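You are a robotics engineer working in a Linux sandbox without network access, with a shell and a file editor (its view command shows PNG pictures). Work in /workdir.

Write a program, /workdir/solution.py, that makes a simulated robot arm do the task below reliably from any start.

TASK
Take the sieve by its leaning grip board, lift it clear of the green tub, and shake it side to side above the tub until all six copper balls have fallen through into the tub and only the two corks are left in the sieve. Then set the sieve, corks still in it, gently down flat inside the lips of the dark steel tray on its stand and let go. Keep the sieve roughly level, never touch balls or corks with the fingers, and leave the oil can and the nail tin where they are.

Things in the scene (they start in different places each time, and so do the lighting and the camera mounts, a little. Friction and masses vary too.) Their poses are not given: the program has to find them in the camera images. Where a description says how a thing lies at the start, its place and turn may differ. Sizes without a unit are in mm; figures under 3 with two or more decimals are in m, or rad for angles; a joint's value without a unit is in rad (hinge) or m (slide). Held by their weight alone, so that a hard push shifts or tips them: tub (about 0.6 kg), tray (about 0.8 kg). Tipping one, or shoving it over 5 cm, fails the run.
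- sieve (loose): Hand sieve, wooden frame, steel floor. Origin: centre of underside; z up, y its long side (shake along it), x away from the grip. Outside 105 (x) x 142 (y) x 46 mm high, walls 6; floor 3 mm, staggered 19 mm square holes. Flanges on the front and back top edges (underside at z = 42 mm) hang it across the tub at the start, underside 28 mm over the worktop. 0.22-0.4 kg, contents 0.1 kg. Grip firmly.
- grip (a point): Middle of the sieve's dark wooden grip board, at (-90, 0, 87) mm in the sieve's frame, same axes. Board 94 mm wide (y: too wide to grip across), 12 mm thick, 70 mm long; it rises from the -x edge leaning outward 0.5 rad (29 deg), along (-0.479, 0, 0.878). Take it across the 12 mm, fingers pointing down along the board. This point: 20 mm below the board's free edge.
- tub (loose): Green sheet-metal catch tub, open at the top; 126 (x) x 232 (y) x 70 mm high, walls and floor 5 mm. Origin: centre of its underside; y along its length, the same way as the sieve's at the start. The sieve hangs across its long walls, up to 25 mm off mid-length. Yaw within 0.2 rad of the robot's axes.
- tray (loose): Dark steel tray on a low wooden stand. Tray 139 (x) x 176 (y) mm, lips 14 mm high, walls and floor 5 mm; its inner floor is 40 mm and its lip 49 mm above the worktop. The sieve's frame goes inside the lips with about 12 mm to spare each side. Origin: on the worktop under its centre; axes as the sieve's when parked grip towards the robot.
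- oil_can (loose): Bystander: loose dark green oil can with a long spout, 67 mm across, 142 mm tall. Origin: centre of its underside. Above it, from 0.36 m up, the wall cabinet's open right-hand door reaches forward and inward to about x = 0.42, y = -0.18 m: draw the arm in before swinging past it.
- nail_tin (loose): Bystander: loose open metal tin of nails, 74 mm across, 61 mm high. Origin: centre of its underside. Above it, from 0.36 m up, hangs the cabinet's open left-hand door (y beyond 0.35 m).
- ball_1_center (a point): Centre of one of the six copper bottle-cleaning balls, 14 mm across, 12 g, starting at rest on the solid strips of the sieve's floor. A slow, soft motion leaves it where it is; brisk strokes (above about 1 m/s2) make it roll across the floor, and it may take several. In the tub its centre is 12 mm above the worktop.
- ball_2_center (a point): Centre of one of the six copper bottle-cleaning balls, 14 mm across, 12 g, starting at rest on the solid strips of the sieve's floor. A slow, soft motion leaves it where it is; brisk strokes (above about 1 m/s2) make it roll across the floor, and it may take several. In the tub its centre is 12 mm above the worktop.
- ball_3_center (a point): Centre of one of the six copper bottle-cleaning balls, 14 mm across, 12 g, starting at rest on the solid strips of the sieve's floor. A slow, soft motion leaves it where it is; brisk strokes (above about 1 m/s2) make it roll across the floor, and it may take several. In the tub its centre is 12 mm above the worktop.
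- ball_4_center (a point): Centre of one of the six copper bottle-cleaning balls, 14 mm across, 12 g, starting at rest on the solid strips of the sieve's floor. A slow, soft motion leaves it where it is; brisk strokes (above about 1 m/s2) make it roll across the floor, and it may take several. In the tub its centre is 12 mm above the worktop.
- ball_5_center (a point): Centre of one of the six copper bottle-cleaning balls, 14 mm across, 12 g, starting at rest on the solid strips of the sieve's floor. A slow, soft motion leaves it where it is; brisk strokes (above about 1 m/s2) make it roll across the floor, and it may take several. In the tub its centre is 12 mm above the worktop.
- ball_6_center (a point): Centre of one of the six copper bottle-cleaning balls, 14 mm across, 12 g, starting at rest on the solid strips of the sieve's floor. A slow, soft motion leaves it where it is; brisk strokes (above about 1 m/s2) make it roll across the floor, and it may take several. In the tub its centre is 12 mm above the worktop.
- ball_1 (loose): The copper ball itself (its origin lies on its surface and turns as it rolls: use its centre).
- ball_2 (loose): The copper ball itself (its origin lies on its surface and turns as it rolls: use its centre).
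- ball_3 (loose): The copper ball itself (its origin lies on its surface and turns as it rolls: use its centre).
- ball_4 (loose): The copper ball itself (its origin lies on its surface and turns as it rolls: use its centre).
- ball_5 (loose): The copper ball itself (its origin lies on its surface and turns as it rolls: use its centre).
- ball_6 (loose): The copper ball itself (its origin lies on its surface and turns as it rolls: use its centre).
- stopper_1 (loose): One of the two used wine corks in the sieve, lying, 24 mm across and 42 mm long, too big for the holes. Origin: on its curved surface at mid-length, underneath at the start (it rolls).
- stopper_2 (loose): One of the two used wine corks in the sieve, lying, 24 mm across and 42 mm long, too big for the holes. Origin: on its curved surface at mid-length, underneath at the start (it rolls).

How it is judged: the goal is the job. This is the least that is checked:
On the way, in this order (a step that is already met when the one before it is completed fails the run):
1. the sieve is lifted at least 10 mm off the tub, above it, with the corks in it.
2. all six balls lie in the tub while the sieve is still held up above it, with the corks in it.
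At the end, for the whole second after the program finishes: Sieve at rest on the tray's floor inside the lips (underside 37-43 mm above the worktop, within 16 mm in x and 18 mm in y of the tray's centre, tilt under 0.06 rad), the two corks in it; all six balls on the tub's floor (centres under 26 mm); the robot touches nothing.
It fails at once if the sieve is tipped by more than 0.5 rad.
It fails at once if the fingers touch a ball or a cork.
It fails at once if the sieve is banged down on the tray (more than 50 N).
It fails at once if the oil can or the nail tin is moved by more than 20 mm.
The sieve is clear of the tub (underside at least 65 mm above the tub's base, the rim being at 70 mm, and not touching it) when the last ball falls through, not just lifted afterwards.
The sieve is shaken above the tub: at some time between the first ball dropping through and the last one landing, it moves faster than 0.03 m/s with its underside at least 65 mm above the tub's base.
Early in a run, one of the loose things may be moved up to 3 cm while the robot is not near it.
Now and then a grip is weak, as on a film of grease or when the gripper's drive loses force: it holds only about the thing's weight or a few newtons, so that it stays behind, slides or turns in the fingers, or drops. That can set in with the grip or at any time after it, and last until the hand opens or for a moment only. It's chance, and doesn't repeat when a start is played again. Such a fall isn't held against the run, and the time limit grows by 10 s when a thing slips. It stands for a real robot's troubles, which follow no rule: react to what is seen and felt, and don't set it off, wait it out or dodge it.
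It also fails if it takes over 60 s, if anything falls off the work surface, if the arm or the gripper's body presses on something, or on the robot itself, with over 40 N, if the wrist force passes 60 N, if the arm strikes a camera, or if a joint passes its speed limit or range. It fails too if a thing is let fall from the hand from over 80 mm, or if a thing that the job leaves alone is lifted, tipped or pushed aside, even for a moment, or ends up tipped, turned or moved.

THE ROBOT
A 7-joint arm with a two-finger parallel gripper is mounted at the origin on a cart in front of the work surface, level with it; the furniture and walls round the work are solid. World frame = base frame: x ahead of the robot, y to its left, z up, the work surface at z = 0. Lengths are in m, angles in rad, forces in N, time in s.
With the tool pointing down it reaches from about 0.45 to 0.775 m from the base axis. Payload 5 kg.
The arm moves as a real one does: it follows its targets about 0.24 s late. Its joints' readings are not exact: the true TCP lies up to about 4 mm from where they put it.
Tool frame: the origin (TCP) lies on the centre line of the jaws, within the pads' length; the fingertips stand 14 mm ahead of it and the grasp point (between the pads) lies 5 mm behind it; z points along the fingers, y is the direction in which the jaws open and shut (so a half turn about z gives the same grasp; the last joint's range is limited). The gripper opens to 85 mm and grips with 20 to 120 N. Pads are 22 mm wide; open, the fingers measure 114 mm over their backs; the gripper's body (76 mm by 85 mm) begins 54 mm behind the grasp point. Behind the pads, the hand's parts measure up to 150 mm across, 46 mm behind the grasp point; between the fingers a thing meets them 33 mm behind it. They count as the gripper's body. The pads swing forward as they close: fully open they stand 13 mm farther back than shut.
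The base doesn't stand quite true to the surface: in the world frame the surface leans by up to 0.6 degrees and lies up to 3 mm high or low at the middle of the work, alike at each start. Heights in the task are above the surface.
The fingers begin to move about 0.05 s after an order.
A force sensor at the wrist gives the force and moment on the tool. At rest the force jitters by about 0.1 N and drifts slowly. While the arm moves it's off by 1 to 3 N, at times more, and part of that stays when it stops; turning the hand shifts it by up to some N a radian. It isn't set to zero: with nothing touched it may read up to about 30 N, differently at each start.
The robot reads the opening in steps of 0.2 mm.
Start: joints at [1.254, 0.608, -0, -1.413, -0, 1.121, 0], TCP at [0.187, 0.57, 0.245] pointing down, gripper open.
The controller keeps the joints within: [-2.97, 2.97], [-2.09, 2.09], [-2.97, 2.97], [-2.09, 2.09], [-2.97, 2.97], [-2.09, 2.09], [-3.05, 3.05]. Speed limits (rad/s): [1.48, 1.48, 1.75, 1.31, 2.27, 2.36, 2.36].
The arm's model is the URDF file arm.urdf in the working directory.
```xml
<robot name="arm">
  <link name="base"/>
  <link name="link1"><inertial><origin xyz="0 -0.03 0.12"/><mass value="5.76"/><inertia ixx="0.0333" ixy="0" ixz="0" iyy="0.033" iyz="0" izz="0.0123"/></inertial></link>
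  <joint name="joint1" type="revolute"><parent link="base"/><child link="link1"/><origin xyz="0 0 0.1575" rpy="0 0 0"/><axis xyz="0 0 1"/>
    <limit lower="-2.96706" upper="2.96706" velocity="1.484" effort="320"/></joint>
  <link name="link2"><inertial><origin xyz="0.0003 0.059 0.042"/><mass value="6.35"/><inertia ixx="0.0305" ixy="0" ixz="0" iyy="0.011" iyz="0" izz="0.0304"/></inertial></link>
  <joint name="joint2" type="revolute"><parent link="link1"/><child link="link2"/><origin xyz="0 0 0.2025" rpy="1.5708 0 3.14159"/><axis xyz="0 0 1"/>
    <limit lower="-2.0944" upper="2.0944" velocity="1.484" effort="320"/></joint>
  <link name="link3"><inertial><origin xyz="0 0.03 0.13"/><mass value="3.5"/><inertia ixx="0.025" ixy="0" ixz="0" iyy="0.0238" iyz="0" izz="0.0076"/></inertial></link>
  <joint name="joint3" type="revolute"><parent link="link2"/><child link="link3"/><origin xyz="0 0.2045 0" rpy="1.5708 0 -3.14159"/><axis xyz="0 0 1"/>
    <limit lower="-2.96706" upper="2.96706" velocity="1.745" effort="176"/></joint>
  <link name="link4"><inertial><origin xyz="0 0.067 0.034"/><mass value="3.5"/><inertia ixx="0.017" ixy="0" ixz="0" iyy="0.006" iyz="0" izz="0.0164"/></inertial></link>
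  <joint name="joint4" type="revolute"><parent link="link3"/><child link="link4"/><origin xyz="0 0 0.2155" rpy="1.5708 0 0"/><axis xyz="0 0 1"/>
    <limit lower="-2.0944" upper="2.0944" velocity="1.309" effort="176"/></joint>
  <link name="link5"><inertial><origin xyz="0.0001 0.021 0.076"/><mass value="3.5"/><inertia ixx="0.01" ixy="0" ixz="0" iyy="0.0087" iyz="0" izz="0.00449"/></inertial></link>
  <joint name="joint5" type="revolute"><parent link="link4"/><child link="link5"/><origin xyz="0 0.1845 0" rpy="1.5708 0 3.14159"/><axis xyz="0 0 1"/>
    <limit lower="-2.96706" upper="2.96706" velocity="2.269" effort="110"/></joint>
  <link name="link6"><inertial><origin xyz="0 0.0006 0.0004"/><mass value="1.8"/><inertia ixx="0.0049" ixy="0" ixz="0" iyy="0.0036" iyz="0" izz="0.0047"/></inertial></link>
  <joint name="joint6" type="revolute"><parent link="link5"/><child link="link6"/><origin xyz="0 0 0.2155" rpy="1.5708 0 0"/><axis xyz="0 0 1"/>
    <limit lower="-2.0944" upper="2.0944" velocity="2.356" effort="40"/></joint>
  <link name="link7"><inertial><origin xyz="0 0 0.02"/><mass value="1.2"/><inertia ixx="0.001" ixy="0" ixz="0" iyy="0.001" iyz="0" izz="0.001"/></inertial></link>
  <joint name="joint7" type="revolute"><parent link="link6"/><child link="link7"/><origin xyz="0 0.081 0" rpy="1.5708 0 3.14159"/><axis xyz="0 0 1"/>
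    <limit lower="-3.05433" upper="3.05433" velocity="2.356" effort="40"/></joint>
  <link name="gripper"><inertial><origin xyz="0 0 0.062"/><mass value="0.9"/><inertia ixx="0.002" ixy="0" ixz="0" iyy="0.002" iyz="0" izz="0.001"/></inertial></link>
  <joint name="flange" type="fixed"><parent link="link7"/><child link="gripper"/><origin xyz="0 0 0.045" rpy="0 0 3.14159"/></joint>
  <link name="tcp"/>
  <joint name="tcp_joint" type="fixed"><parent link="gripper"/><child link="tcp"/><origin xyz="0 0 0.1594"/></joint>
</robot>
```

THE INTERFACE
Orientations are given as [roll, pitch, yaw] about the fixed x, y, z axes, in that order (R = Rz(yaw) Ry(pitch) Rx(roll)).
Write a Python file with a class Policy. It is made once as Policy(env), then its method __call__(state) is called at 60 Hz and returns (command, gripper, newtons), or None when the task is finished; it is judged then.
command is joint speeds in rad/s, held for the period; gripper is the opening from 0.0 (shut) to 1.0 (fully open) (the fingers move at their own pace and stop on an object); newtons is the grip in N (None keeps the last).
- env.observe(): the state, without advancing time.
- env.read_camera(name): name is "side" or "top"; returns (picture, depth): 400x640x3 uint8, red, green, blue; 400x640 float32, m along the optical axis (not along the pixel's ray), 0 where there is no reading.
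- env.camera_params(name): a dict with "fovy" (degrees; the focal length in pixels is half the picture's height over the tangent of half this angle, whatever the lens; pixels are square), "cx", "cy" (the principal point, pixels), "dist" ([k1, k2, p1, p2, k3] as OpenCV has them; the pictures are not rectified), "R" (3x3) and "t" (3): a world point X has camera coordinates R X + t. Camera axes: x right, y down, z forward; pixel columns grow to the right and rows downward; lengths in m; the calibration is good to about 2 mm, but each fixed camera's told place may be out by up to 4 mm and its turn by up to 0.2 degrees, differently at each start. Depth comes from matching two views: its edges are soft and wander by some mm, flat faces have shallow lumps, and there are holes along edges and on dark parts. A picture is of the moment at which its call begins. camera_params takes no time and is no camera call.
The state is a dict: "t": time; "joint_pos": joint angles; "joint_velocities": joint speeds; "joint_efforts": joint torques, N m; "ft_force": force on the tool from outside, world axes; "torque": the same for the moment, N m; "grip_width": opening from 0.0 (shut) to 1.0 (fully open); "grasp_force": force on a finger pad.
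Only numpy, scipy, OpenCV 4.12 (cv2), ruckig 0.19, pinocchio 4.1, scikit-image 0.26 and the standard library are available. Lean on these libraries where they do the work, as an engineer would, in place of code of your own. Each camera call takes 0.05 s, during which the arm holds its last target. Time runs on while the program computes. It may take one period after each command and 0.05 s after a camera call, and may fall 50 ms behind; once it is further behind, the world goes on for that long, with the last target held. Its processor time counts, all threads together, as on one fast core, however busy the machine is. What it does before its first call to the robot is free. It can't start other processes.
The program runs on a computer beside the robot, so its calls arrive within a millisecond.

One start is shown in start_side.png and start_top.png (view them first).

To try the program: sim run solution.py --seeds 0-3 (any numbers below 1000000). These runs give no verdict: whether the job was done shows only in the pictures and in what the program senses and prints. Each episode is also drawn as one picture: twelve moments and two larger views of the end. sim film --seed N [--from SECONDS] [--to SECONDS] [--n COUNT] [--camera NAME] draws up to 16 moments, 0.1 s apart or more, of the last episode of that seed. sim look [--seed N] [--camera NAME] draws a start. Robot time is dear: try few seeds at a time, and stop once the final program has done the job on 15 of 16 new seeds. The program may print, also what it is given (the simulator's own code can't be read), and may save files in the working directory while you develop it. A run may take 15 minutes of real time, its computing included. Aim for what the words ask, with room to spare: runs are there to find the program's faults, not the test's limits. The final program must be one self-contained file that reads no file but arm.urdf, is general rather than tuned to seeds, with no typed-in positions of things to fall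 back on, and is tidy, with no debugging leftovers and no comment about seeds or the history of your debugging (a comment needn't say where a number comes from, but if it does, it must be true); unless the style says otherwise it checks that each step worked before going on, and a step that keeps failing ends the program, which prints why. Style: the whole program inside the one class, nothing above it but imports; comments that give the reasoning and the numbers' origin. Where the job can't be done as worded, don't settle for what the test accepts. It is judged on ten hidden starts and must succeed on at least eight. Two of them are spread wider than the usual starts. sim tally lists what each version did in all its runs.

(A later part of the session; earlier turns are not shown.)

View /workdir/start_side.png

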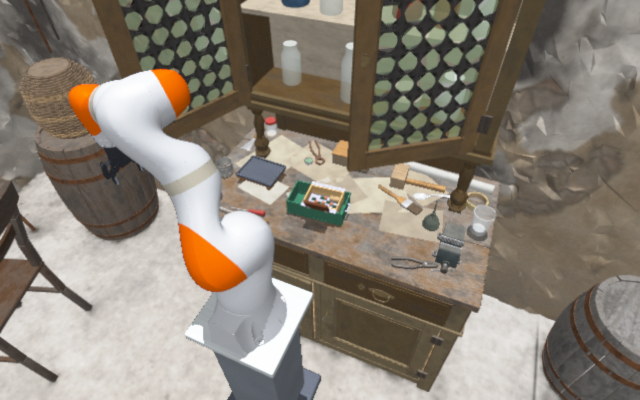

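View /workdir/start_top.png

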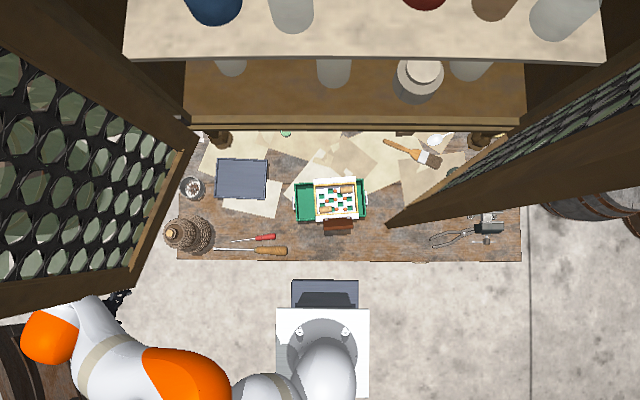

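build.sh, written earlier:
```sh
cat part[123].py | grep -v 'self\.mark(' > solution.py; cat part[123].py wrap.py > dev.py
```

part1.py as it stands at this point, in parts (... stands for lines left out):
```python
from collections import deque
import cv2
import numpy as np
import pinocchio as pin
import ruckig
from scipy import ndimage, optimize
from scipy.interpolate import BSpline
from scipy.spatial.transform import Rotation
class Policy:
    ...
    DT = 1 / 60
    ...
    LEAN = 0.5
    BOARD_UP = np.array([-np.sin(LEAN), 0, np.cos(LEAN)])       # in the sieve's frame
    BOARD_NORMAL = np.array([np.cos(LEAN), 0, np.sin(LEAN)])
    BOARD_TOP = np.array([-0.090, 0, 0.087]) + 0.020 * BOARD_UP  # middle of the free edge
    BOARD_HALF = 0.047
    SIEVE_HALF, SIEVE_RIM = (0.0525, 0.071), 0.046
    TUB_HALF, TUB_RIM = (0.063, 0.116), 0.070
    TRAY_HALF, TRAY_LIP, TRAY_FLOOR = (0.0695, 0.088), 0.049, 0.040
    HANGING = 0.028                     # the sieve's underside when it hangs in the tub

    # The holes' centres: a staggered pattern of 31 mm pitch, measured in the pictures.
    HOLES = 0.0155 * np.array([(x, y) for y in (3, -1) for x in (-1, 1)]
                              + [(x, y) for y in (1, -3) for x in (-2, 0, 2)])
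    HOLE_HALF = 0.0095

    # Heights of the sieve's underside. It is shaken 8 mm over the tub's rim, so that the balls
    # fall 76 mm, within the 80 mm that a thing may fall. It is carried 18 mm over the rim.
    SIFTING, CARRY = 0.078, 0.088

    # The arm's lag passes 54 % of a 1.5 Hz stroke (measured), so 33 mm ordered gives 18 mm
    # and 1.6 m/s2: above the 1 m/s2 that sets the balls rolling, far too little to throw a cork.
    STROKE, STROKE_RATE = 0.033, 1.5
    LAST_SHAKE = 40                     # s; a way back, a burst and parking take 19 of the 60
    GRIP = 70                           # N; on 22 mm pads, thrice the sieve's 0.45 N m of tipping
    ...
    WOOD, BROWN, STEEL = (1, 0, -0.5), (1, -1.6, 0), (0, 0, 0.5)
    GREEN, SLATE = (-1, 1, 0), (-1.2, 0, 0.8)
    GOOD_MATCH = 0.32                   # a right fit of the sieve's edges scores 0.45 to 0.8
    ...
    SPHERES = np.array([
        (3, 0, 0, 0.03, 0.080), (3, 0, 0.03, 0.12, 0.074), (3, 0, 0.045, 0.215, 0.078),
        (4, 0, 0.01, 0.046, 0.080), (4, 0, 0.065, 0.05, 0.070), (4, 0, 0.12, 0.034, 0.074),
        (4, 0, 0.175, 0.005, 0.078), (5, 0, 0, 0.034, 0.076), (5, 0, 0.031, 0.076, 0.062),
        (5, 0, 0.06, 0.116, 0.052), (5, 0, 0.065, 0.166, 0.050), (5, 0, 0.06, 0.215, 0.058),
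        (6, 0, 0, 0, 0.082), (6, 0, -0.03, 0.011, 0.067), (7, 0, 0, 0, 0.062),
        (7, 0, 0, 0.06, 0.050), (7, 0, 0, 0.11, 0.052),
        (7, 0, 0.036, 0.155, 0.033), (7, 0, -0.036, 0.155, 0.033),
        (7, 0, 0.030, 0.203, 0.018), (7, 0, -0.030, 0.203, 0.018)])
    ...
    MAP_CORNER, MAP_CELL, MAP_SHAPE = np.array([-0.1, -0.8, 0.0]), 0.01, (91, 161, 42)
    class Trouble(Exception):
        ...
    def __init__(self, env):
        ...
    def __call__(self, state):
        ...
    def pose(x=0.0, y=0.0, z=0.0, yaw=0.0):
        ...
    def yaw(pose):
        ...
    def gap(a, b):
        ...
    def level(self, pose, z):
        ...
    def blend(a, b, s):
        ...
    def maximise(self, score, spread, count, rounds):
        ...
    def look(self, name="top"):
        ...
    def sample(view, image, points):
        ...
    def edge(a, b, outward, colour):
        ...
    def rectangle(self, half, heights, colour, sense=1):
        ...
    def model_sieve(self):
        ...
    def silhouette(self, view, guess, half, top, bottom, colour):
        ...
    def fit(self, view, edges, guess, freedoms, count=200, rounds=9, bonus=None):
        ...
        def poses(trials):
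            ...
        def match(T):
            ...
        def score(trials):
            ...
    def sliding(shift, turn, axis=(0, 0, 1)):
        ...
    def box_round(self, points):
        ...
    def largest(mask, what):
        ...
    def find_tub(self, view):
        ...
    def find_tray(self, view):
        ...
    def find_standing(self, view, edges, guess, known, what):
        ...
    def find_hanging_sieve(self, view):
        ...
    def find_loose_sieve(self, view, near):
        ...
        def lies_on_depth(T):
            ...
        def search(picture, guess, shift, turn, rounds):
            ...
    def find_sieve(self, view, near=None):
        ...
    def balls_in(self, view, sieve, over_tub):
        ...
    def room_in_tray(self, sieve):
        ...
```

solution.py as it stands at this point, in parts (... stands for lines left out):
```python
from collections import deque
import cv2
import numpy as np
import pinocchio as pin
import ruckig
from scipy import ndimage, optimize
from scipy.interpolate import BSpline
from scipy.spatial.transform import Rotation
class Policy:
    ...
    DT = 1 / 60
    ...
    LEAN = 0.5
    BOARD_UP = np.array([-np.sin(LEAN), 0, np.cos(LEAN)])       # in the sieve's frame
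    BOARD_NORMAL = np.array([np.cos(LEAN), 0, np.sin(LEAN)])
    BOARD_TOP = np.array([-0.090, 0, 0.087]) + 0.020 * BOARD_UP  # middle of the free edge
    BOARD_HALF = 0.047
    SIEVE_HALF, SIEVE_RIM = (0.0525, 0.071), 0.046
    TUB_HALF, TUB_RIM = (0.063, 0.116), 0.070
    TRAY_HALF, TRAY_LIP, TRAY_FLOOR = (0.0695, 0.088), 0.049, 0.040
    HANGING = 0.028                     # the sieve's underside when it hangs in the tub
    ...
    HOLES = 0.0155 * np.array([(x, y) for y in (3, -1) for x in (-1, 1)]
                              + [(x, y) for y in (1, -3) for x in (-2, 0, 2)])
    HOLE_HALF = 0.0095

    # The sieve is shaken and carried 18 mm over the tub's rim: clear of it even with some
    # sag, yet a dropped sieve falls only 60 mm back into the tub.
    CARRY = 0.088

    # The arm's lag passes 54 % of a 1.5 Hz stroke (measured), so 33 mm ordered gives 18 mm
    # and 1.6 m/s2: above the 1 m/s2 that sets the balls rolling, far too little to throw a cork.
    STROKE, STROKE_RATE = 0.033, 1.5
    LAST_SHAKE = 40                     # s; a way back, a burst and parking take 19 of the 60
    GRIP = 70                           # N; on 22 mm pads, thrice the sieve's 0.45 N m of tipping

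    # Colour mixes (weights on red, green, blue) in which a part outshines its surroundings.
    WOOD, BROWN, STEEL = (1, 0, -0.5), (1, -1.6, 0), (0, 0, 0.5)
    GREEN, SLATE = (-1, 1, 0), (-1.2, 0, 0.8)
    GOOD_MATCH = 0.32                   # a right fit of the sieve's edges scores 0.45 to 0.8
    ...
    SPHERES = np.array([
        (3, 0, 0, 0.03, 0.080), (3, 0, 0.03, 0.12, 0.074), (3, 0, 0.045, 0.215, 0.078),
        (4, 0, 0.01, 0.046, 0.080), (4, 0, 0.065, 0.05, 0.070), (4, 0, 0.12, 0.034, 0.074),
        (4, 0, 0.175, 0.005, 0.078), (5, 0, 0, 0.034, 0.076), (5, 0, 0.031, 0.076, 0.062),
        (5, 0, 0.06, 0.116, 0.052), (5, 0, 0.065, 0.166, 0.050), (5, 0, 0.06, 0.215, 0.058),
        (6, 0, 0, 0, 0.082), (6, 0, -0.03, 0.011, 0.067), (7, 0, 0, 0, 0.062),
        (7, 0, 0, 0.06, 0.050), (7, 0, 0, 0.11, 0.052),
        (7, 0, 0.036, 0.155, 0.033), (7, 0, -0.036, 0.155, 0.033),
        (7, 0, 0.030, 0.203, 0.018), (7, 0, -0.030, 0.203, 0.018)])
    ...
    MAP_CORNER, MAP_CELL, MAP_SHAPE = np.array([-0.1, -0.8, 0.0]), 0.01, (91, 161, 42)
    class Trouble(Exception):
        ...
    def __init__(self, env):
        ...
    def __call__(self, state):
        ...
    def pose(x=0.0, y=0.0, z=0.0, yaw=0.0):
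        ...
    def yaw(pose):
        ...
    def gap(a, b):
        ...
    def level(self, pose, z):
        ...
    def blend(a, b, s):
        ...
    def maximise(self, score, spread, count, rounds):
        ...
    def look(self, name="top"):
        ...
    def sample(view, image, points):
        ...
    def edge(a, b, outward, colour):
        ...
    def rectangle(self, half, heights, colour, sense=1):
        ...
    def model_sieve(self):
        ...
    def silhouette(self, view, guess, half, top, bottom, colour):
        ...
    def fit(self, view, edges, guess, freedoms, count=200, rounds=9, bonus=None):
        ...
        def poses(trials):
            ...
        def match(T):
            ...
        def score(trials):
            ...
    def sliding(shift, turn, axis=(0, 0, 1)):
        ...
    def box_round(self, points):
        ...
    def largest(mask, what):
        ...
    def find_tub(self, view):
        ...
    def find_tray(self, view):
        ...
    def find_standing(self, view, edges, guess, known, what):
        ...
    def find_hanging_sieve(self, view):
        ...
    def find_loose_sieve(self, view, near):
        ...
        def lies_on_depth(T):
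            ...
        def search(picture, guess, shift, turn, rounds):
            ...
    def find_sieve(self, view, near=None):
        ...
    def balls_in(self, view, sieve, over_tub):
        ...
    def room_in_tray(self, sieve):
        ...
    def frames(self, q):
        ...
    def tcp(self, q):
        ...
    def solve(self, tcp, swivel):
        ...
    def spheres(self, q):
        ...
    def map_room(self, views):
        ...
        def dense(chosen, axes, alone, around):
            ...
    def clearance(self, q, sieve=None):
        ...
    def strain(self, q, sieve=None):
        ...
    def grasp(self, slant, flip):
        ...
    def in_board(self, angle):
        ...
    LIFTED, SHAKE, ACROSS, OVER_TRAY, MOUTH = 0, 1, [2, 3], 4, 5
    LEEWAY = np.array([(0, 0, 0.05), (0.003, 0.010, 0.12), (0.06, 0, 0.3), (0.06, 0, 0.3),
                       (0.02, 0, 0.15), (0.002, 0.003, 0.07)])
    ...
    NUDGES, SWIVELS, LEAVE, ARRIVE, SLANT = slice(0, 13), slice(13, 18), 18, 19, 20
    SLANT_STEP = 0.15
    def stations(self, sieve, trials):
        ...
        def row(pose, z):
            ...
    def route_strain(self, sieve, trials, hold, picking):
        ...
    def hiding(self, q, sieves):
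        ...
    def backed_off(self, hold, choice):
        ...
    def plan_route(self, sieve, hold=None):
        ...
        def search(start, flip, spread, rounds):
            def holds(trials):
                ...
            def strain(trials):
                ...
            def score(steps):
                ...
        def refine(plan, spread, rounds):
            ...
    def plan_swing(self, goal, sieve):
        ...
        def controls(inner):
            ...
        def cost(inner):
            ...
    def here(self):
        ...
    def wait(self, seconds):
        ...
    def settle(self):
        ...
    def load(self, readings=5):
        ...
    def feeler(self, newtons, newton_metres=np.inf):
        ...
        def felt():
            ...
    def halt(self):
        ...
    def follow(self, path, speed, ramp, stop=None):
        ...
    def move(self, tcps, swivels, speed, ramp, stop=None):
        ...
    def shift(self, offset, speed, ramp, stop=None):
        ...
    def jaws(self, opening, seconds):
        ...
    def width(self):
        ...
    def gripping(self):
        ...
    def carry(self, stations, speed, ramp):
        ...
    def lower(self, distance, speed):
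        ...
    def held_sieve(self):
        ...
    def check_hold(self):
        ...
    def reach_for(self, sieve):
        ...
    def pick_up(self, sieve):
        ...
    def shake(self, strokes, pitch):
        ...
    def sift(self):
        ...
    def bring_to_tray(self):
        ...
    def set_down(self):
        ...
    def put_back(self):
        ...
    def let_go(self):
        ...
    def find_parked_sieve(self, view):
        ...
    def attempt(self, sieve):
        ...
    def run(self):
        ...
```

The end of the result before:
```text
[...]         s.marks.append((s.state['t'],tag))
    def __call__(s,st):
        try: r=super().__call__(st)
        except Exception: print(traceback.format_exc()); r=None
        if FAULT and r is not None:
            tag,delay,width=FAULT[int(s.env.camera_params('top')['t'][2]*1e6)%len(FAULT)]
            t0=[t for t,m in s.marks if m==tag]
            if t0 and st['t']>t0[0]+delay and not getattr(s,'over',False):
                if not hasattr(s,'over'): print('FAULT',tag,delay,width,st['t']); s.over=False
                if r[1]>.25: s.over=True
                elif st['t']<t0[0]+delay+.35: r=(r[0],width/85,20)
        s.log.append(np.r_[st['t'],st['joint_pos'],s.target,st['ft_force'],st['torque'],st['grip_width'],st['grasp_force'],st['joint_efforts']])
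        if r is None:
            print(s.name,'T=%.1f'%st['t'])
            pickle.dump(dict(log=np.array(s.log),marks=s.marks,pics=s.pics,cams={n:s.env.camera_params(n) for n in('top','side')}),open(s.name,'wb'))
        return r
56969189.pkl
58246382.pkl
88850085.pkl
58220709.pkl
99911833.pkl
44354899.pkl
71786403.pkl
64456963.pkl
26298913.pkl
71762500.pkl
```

```bash
cd /workdir && cat > hz.py <<'E'
import sys,pickle,numpy as np
from solution import Policy
p=Policy(None)
for f in sys.argv[1:]:
    d=pickle.load(open(f,'rb')); L=d['log']
    P=[x for x in d['pics'] if x['hold'] is not None]
    if not P: continue
    zs=[(p.tcp(np.array(x['q']))@np.linalg.inv(x['hold'])) for x in P]
    h=P[-1]['hold']; i=np.searchsorted(L[:,0],P[-1]['t'])
    z=np.array([(p.tcp(q)@np.linalg.inv(h))[2,3] for q in L[i:,1:8]])
    gf=L[i:,22]; j=np.argmax(gf<40)
    print(f,'z at looks',np.round([1e3*s[2,3] for s in zs],1),'tilt',np.round(max(np.arccos(s[2,2]) for s in zs),3),'touch z %.1f'%(1e3*z[j]))
E
python3 hz.py $(ls -t logs/*.pkl | head -14)
```

```text
logs/56969189.pkl z at looks [28.  77.1 77.7 77.7 77.7 87.7 62.9] tilt 0.005 touch z 42.2
logs/58246382.pkl z at looks [28.  77.2 77.8 77.8 77.8 87.7 63.3] tilt 0.003 touch z 39.5
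logs/88850085.pkl z at looks [28.  77.1 77.7 77.8 77.8 87.7 63.2] tilt 0.006 touch z 43.1
logs/58220709.pkl z at looks [28.  77.3 77.8 77.7 77.7 87.8 63.3] tilt 0.008 touch z 44.4
logs/99911833.pkl z at looks [28.  81.3 87.8 87.8 87.8 87.8 63.5] tilt 0.009 touch z 43.3
logs/44354899.pkl z at looks [28.  81.1 87.8 87.7 87.7 87.8 63.3] tilt 0.004 touch z 42.6
logs/71786403.pkl z at looks [28.  28.  28.  81.1 87.7 87.7 87.7 87.7 63.4] tilt 0.009 touch z 39.0
logs/64456963.pkl z at looks [28.  81.1 87.7 87.7 87.7 87.7 62.9] tilt 0.003 touch z 40.9
logs/26298913.pkl z at looks [28.  81.1 87.8 87.8 87.8 87.8 63.6] tilt 0.01 touch z 39.0
logs/71762500.pkl z at looks [28.  81.1 87.7 87.7 87.7 87.7 63. ] tilt 0.002 touch z 45.0
logs/14400709.pkl z at looks [28.  81.1 87.7 87.7 87.7 87.7 87.7 87.7 63.3] tilt 0.002 touch z 40.0
logs/14401317.pkl z at looks [28.  81.1 87.8 87.8 87.8 87.7 63. ] tilt 0.012 touch z 41.9
logs/4648698.pkl z at looks [28.  81.2 87.7 87.7 87.7 87.7 63.3] tilt 0.005 touch z 62.7
logs/21280269.pkl z at looks [28.  81.1 87.8 87.7 87.7 87.7 63.3] tilt 0.008 touch z 42.7
```

```bash
cd /workdir && cat > hz.py <<'E'
import sys,pickle,numpy as np
from solution import Policy
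out=[]
for f in sys.argv[1:]:
    d=pickle.load(open(f,'rb')); L=d['log']
    P=[x for x in d['pics'] if x['hold'] is not None and x['n']=='top']
    if len(P)<5: continue
    class E:
        cur=None
        camera_params=staticmethod(lambda n:d['cams'][n])
        @staticmethod
        def read_camera(n): return E.cur['im'],E.cur['dep']
    p=Policy(E); E.cur=d['pics'][0]; p.look()
    res=[]
    for x in P:
        E.cur=x; v=p.look(); S=p.tcp(np.array(x['q']))@np.linalg.inv(x['hold'])
        a,b=np.meshgrid(np.linspace(-.05,.06,12),np.linspace(-.06,.06,13))
        pts=np.dstack([a,b,np.full_like(a,.025)])@S[:3,:3].T+S[:3,3]
        fl=np.array([[(xx,y,.046) for y in np.linspace(-.055,.055,23)] for xx in(.054,.058,.062)])@S[:3,:3].T+S[:3,3]
        nf=np.array([[(xx,y,.046) for y in np.linspace(-.04,.04,23)] for xx in(-.054,-.05,-.058)])@S[:3,:3].T+S[:3,3]
        res.append([1e3*np.nanmedian(p.sample(v,v['z'],q)-q[...,2]) for q in (pts,fl,nf)])
    h=P[-1]['hold']; i=np.searchsorted(L[:,0],P[-1]['t'])
    z=np.array([(p.tcp(q)@np.linalg.inv(h))[2,3] for q in L[i:,1:8]])
    j=np.argmax(L[i:,22]<40); res=np.array(res)
    print(f[5:-4],'touch %.1f'%(1e3*z[j]),'far',np.round(res[:,1],1),'near',np.round(res[:,2],1))
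print(d['cams']['side']['R'], -d['cams']['side']['R'].T@d['cams']['side']['t'],d['cams']['side']['fovy'])
E
python3 hz.py $(ls -t logs/*.pkl | head -20)
```

```bash
cd /workdir && sim film --seed 2007 --from 13 --to 21 --n 4 --camera side; sim film --seed 2007 --from 17 --to 23 --n 4 --camera top
```

```text
56969189 touch 42.2 far [-5.6 -8.2 -7.9 -6.1 -7.6 -9.5 -8.3] near [ 4.645e+02 -5.600e+00 -3.900e+00 -7.900e+00  6.000e-01 -2.000e-01
 -1.800e+00]
58246382 touch 39.5 far [-0.4 -3.  -2.7 -2.4 -3.5 -5.9 -5.2] near [ 0.2 -0.3 -3.9 -2.6 -2.1 -6.6  0.7]
88850085 touch 43.1 far [-4.6 -6.6 -5.8 -4.9 -5.8 -8.9 -6.3] near [-0.7 -0.5 -6.1 -2.2 -2.6 -4.4 -6. ]
58220709 touch 44.4 far [ -6.2 -10.5 -10.2 -10.6  -9.   -7.2  -7.7] near [ 4.7 -4.5 -8.  -5.9 -1.3 -6.4 -9.9]
99911833 touch 43.3 far [ -3.2  -9.3  -9.8  -7.1 -12.   -5.7  -6.9] near [-3.2  2.  -8.7 -0.8 -5.  -4.5 -2.7]
44354899 touch 42.6 far [ -6.4  -7.3 -10.9  -9.6 -10.7  -7.5  -6.1] near [ 2.  -7.  -1.1 -2.8 -3.9 -3.1 -3.8]
71786403 touch 39.0 far [-5.9 -8.7 -7.  -6.8 -5.8 -7.9 -6.5 -3.8 -4.9] near [ 4.537e+02  4.524e+02  4.623e+02 -2.700e+00  2.000e-01 -3.300e+00
 -4.300e+00  2.900e+00 -9.000e-01]
64456963 touch 40.9 far [-7.9 -4.3 -7.5 -5.7 -6.1 -4.4 -6.6] near [-10.5  -5.4  -4.9  -9.5  -6.5  -1.   -2.5]
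26298913 touch 39.0 far [-5.5 -7.6 -5.3 -8.1 -6.9 -7.2 -6.2] near [-5.6  2.5 -3.6 -4.8 -5.2  1.8 -2.3]
71762500 touch 45.0 far [ -6.4  -7.   -6.6  -8.9  -9.4 -11.5  -8.8] near [ 3.1 -0.3 -4.7 -5.5 -3.2 -5.7 -4.2]
14400709 touch 40.0 far [-5.  -6.6 -9.1 -7.  -7.1 -5.6 -6.2 -4.8 -7.2] near [ 5.4  0.8  0.4  2.9  0.6  1.7  2.5 -0.  -2.1]
14401317 touch 41.9 far [-5.8 -6.1 -6.4 -5.6 -5.6 -5.1 -6.4] near [7.1 4.7 4.4 1.7 0.3 1.1 3.9]
4648698 touch 62.7 far [-4.4 -6.8 -7.8 -5.8 -8.4 -5.1 -5.6] near [29.  -8.6 -5.4 -6.8 -2.1  5.1  0.6]
21280269 touch 42.7 far [-2.3 -5.  -7.8 -9.2 -7.3 -7.1 -7.2] near [ -1.8  -5.2  -4.5  -2.4  -1.6 -10.3 465.9]
55954168 touch 40.2 far [ -4.9  -4.   -6.6  -5.2  -6.8 -25.2  -4.1  -3.1  -3.   -5.8  -5.7] near [ -0.5  -4.8  -4.4  -0.6  -5.9 -18.9   3.8  -1.4  -4.1  -5.5  -4.7]
90509140 touch 47.2 far [ -10.8  -11.3   -8.4   -9.3   -9.1 -102.5   -9.1  -15.1  -14.5  -10.5
  -11.2] near [  5.1   4.4   0.2   3.3   5.2 -92.5  11.7  -4.4  -2.8  -9.7  -8.5]
52103840 touch 89.0 far [ -5.3  -5.6  -7.5  -7.3  -6.  -15.5] near [ -3.5  -3.3  -8.2  -4.8  -8.1 -50.3]
15235877 touch 90.6 far [  -5.    -5.3   -4.8   -4.1   -4.7 -120.8] near [-10.   -5.7  -7.   -7.3  -0.5 -69.7]
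34919416 touch 40.2 far [ -8.3 -10.   -7.1  -6.7  -8.1 -10.   -9.2 -25.6  -7.7  -7.   -6.1  -8.2
 -10.8] near [ 2.  -2.5  0.4 -5.  -3.  -6.6 -4.8 -7.8  2.9 -3.2 -4.4  3.1  2. ]
34906019 touch 39.7 far [ -7.7  -4.9  -7.6  -7.7  -6.6 -26.5  -7.4  -3.9  -6.1  -5.4  -3.3] near [-1.6 -5.3 -0.5 -2.1 -2.1 -2.5 -4.2 -2.2  1.7  1.5 -8.4]
[[ 0.41203297 -0.91080132 -0.02588008]
 [-0.64845391 -0.2731607  -0.71055665]
 [ 0.64010651  0.30955481 -0.7031639 ]] [-0.48358101 -0.50637035  1.20567457] 53.00088880267705
```

```text
picture: /workdir/pics/part_37_2007.png
picture: /workdir/pics/part_38_2007.png
```

View /workdir/pics/part_37_2007.png

View /workdir/pics/part_38_2007.png

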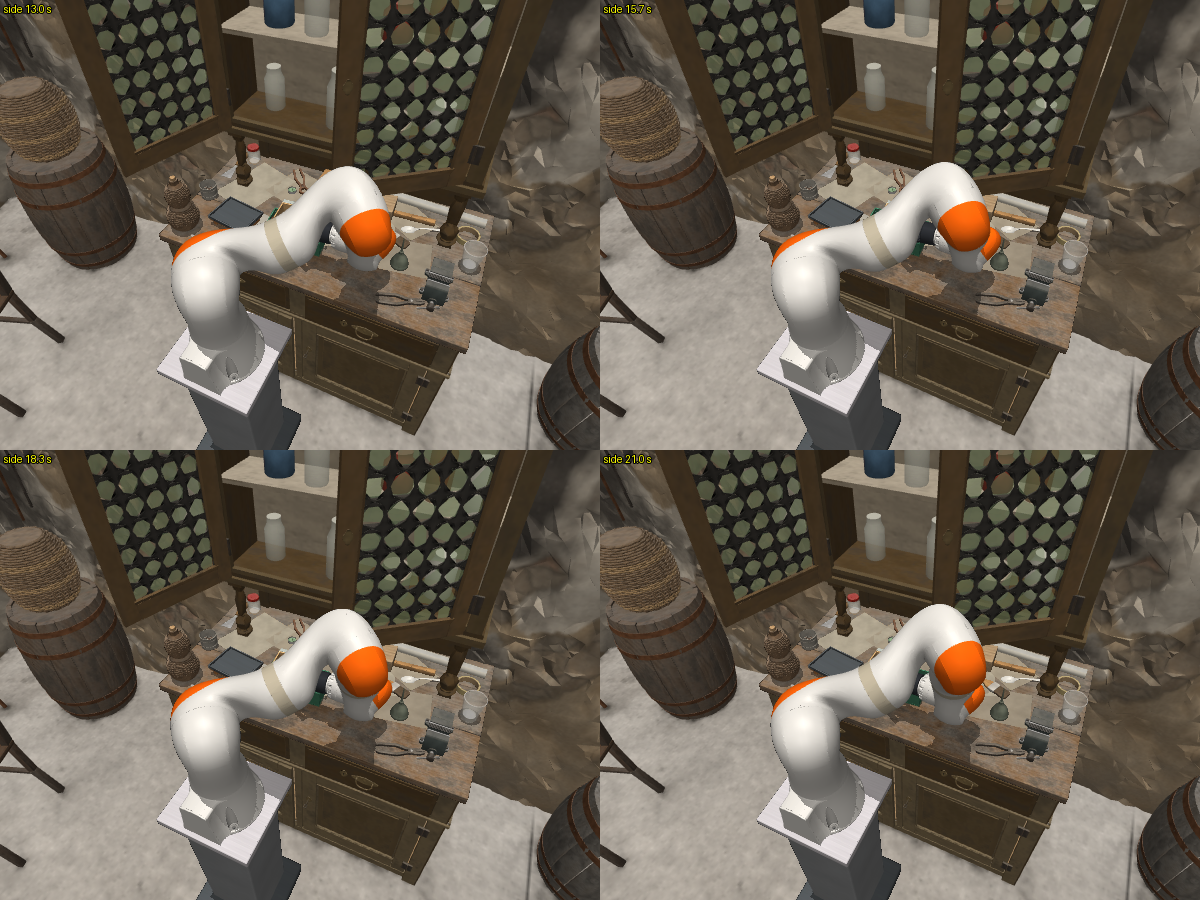

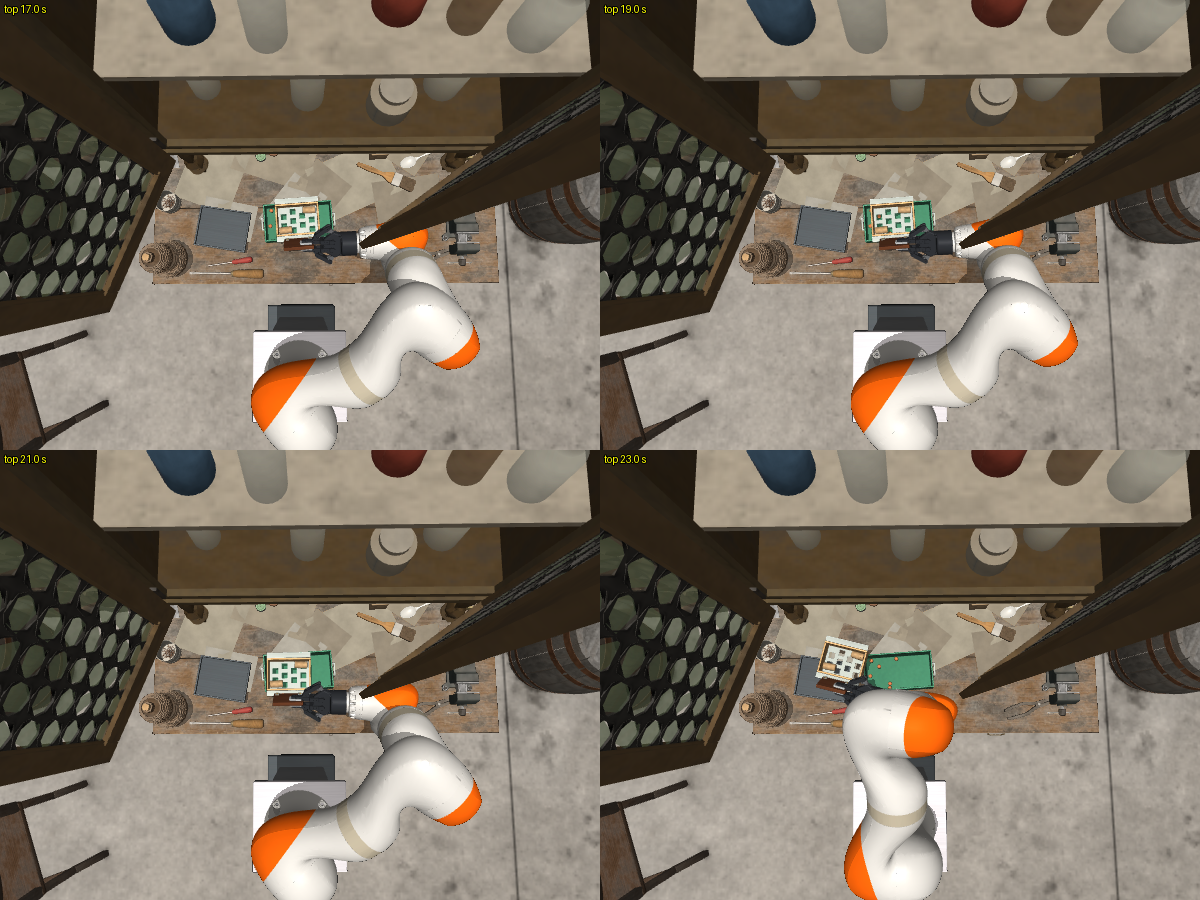

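```bash
cd /workdir && python3 - <<'E'
import cv2
im=cv2.imread('pics/part_38_2007.png')[450+180:450+260,600+230:600+350]
cv2.imwrite('z2.png',cv2.resize(im,None,fx=7,fy=7,interpolation=cv2.INTER_CUBIC))
s=open('part1.py').read()
old=s[s.index("    # Heights of the sieve's underside."):s.index("    # The arm's lag passes")]
new="""    # Heights of the sieve's underside, which is known to about 3 mm. It is lifted and carried
    # 18 mm over the tub's rim, but shaken only 6 mm over it: the balls then fall 74 mm, within
    # the 80 mm that a thing may fall.
    SIFTING, CARRY = 0.076, 0.088

"""
open('part1.py','w').write(s.replace(old,new))
s=open('part2.py').read()
assert "row(sieve, self.CARRY if self.sifted else self.SIFTING)" in s
open('part2.py','w').write(s.replace("row(sieve, self.CARRY if self.sifted else self.SIFTING)","row(sieve, self.CARRY)"))
E
cp solution.py prev.py; sh build.sh; diff prev.py solution.py; cat off5.py; sed -n 680,790p solution.py
```

View /workdir/z2.png

```text
40,42c40,43
<     # Heights of the sieve's underside. It is shaken 8 mm over the tub's rim, so that the balls
<     # fall 76 mm, within the 80 mm that a thing may fall. It is carried 18 mm over the rim.
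<     SIFTING, CARRY = 0.078, 0.088
---
>     # Heights of the sieve's underside, which is known to about 3 mm. It is lifted and carried
>     # 18 mm over the tub's rim, but shaken only 6 mm over it: the balls then fall 74 mm, within
>     # the 80 mm that a thing may fall.
>     SIFTING, CARRY = 0.076, 0.088
577c578
<         lifted = row(sieve, self.CARRY if self.sifted else self.SIFTING)
---
>         lifted = row(sieve, self.CARRY)
from off import *
from multiprocessing import Pool
Policy.mark=lambda s,*a:None
D=load()
def job(i):
    r=np.random.default_rng(i); d=D[i%26]
    P=Policy(Env(d)); P.target=d['st']['joint_pos']; v=P.look(); P.tub=P.find_tub(v); P.tray=P.find_tray(v); P.map_room([v,P.look('side')])
    while 1:
        a=r.uniform((.49,-.15,-.2),(.63,.28,.2)); b=r.uniform((.44,-.2,-.22),(.62,.31,.22))
        if abs(a[1]-b[1])>.24: break
    P.tub=P.pose(a[0],a[1],0,a[2]); P.tray=P.pose(b[0],b[1],0,b[2]); sv=P.tub@P.pose(0,r.uniform(-.025,.025),.028)
    t=time.process_time(); msg=''
    try:
        P.plan_route(sv); P.plan_swing(P.solve((sv@P.plan['ready'])[None],P.plan['stations'][0,4])[0],sv)
    except P.Trouble as e: msg=str(e)
    t=time.process_time()-t; p=P.plan; st=P.route_strain(sv,p['numbers'][None],p['hold'][None],True)[0]
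    return p['strain'],t,a,b,np.degrees(p['numbers'][-1]*.15),msg,st
if __name__=='__main__':
    np.set_printoptions(linewidth=220,suppress=True,precision=2)
    R=Pool(4).map(job,range(160)); s=np.array([r[0] for r in R])
    print([(x,(s>x).mean()) for x in(.5,1,1.2,1.5,2)],np.mean([r[1] for r in R]),max(r[1] for r in R))
    for r in R:
        if r[0]>1.2 or r[5]: print('%.2f'%r[0],r[2],r[3],round(r[4]),r[5][:10],r[6].round(1))
                tcp = self.level(sieve, self.CARRY) @ self.grasp(np.array([slant]), 1)
                flip = 1 if abs(self.solve(tcp, 0.0)[0, 6]) < np.pi / 2 else -1
                starts.append(search(np.append(np.zeros(20), slant / self.SLANT_STEP), flip, 0, 0))
            # The hand may come from the right, from above or from the left: try each.
            plans = [refine(max(group, key=lambda plan: plan["value"]), 0.8, 7)
                     for group in (starts[:4], starts[4:11], starts[11:])]
            if self.plan:               # keeping to the last plan saves a long swing
                plans.append(refine(self.plan, 0.4, 4))
                plans[-1]["value"] += 0.5
            plan = refine(max(plans, key=lambda plan: plan["value"]), 0.4, 8)
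        for _ in range(3):
            if plan["strain"] > 0.7:
                plan = refine(plan, 0.4, 7)
        self.plan = plan
        # The spheres are about 10 mm larger than the arm, so 1.8 is where it would touch.
        if plan["strain"] > 1.8:
            raise self.Trouble("no grasp on the board reaches both the tub and the tray")

    def plan_swing(self, goal, sieve):
        """A joint path to goal, straight or a spline, that keeps the arm and empty hand clear."""
        knots = np.r_[0, 0, 0, np.linspace(0, 1, 7), 1, 1, 1]
        basis = BSpline.design_matrix(np.linspace(0, 1, 60), knots, 3).toarray()
        steps = np.diff(np.eye(9), axis=0)
        smooth = steps.T @ steps + 2 * np.diff(steps, axis=0).T @ np.diff(steps, axis=0)
        probes = np.vstack([np.zeros(7), 1e-3 * np.eye(7)])

        def controls(inner):
            return np.vstack([self.target, inner.reshape(7, 7), goal])

        def cost(inner):
            c = controls(inner)
            gaps = self.clearance(((basis @ c)[:, None] + probes).reshape(-1, 7), sieve)
            pressed = np.square(np.maximum(0.055 - gaps, 0) / 0.055).sum(1).reshape(-1, 8)
            slope = basis.T @ (pressed[:, 1:] - pressed[:, :1]) / 1e-3 + 2 * smooth @ c
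            return pressed[:, 0].sum() + np.sum(c * (smooth @ c)), slope[1:-1].ravel()

        # The search starts from the direct way, or from one with the arm drawn in: upper arm
        # upright and elbow folded, the wrist is 0.33 m out and passes inside both doors.
        direct = np.linspace(self.target, goal, 9)[1:-1]
        drawn_in = np.linspace(self.target, goal, 7)
        drawn_in[1:-1, 1:4] = -0.1, 0, -2.0
        drawn_in[1:-1, 0] = np.linspace(self.target[0], goal[0], 5)
        far = abs(goal[0] - self.target[0]) > 0.5
        # The ends cannot be changed, so they set the standard near them.
        ends = self.clearance(np.array([self.target, goal]), sieve).min(1) - 0.005
        needed = np.minimum(0.018, np.minimum(ends[0] + np.arange(60) * 0.003,
                                              ends[1] + np.arange(60)[::-1] * 0.002))
        if (self.clearance(np.linspace(self.target, goal, 60), sieve).min(1) >= needed).all():
            return np.linspace(self.target, goal, 60)
        for guess in (drawn_in, direct) if far else (direct, drawn_in):
            limits = np.tile(np.column_stack([0.02 - self.q_max, self.q_max - 0.02]), (7, 1))
            inner = optimize.minimize(cost, guess.ravel(), jac=True, bounds=limits,
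                                      method="L-BFGS-B", options={"maxfun": 50}).x
            if (self.clearance(basis @ controls(inner), sieve).min(1) >= needed).all():
                return BSpline(knots, controls(inner), 3)(np.linspace(0, 1, 200))
        raise self.Trouble("no clear way to the sieve")

    # ------------------------------------------------------------------ moving

    def here(self):
        return self.tcp(np.asarray(self.state["joint_pos"]))

    def wait(self, seconds):
        for _ in range(round(seconds / self.DT)):
            yield self.target

    def settle(self):
        """Wait for the arm, which runs a quarter of a second behind its target."""
        for _ in range(60):
            yield self.target
            if abs(self.state["joint_pos"] - self.target).max() < 0.0015:
                return

    def load(self, readings=5):
        """The wrist's force and torque, averaged because a tight grip can buzz by 4 N."""
        return np.mean(list(self.loads)[-readings:], 0)

    def feeler(self, newtons, newton_metres=np.inf):
        """A test that turns true when the wrist's load differs this much from what it is now."""
        before = self.load(15)

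        def felt():
            change = self.load() - before
            return np.linalg.norm(change[:3]) > newtons or np.linalg.norm(change[3:]) > newton_metres
        return felt

    def halt(self):
        """Stop short, by calling the target back to where the lagging arm has got to."""
        spot = np.array(self.state["joint_pos"])
        for _ in range(20):
            yield spot

    def follow(self, path, speed, ramp, stop=None):
        """Run along a joint path; True if it got to the end, False if stop() cut it short.

        speed limits the tool; ramp is the time to get going. The joints use 70 % of their
        limits, or 40 % with the sieve, since the lagging arm cuts corners the more the faster.
        """
        path = np.vstack([self.target, path])
        places = (self.frames(path)[:, 6] @ self.tool)[:, :3, 3]
        share = 0.7 if self.hold is None else 0.4
        times = np.maximum(abs(np.diff(path, axis=0) / (share * self.v_max)).max(1),
                           np.linalg.norm(np.diff(places, axis=0), axis=1) / speed)
        times = np.append(0, np.cumsum(times + 1e-6))
        job, progress = ruckig.InputParameter(1), ruckig.Trajectory(1)
        job.target_position = [times[-1]]
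        job.max_velocity, job.max_acceleration, job.max_jerk = [1], [1.5 / ramp], [4.5 / ramp ** 2]
        ruckig.Ruckig(1).calculate(job, progress)
        for t in np.arange(self.DT, progress.duration + self.DT, self.DT):
            if stop and stop():
                yield from self.halt()
```

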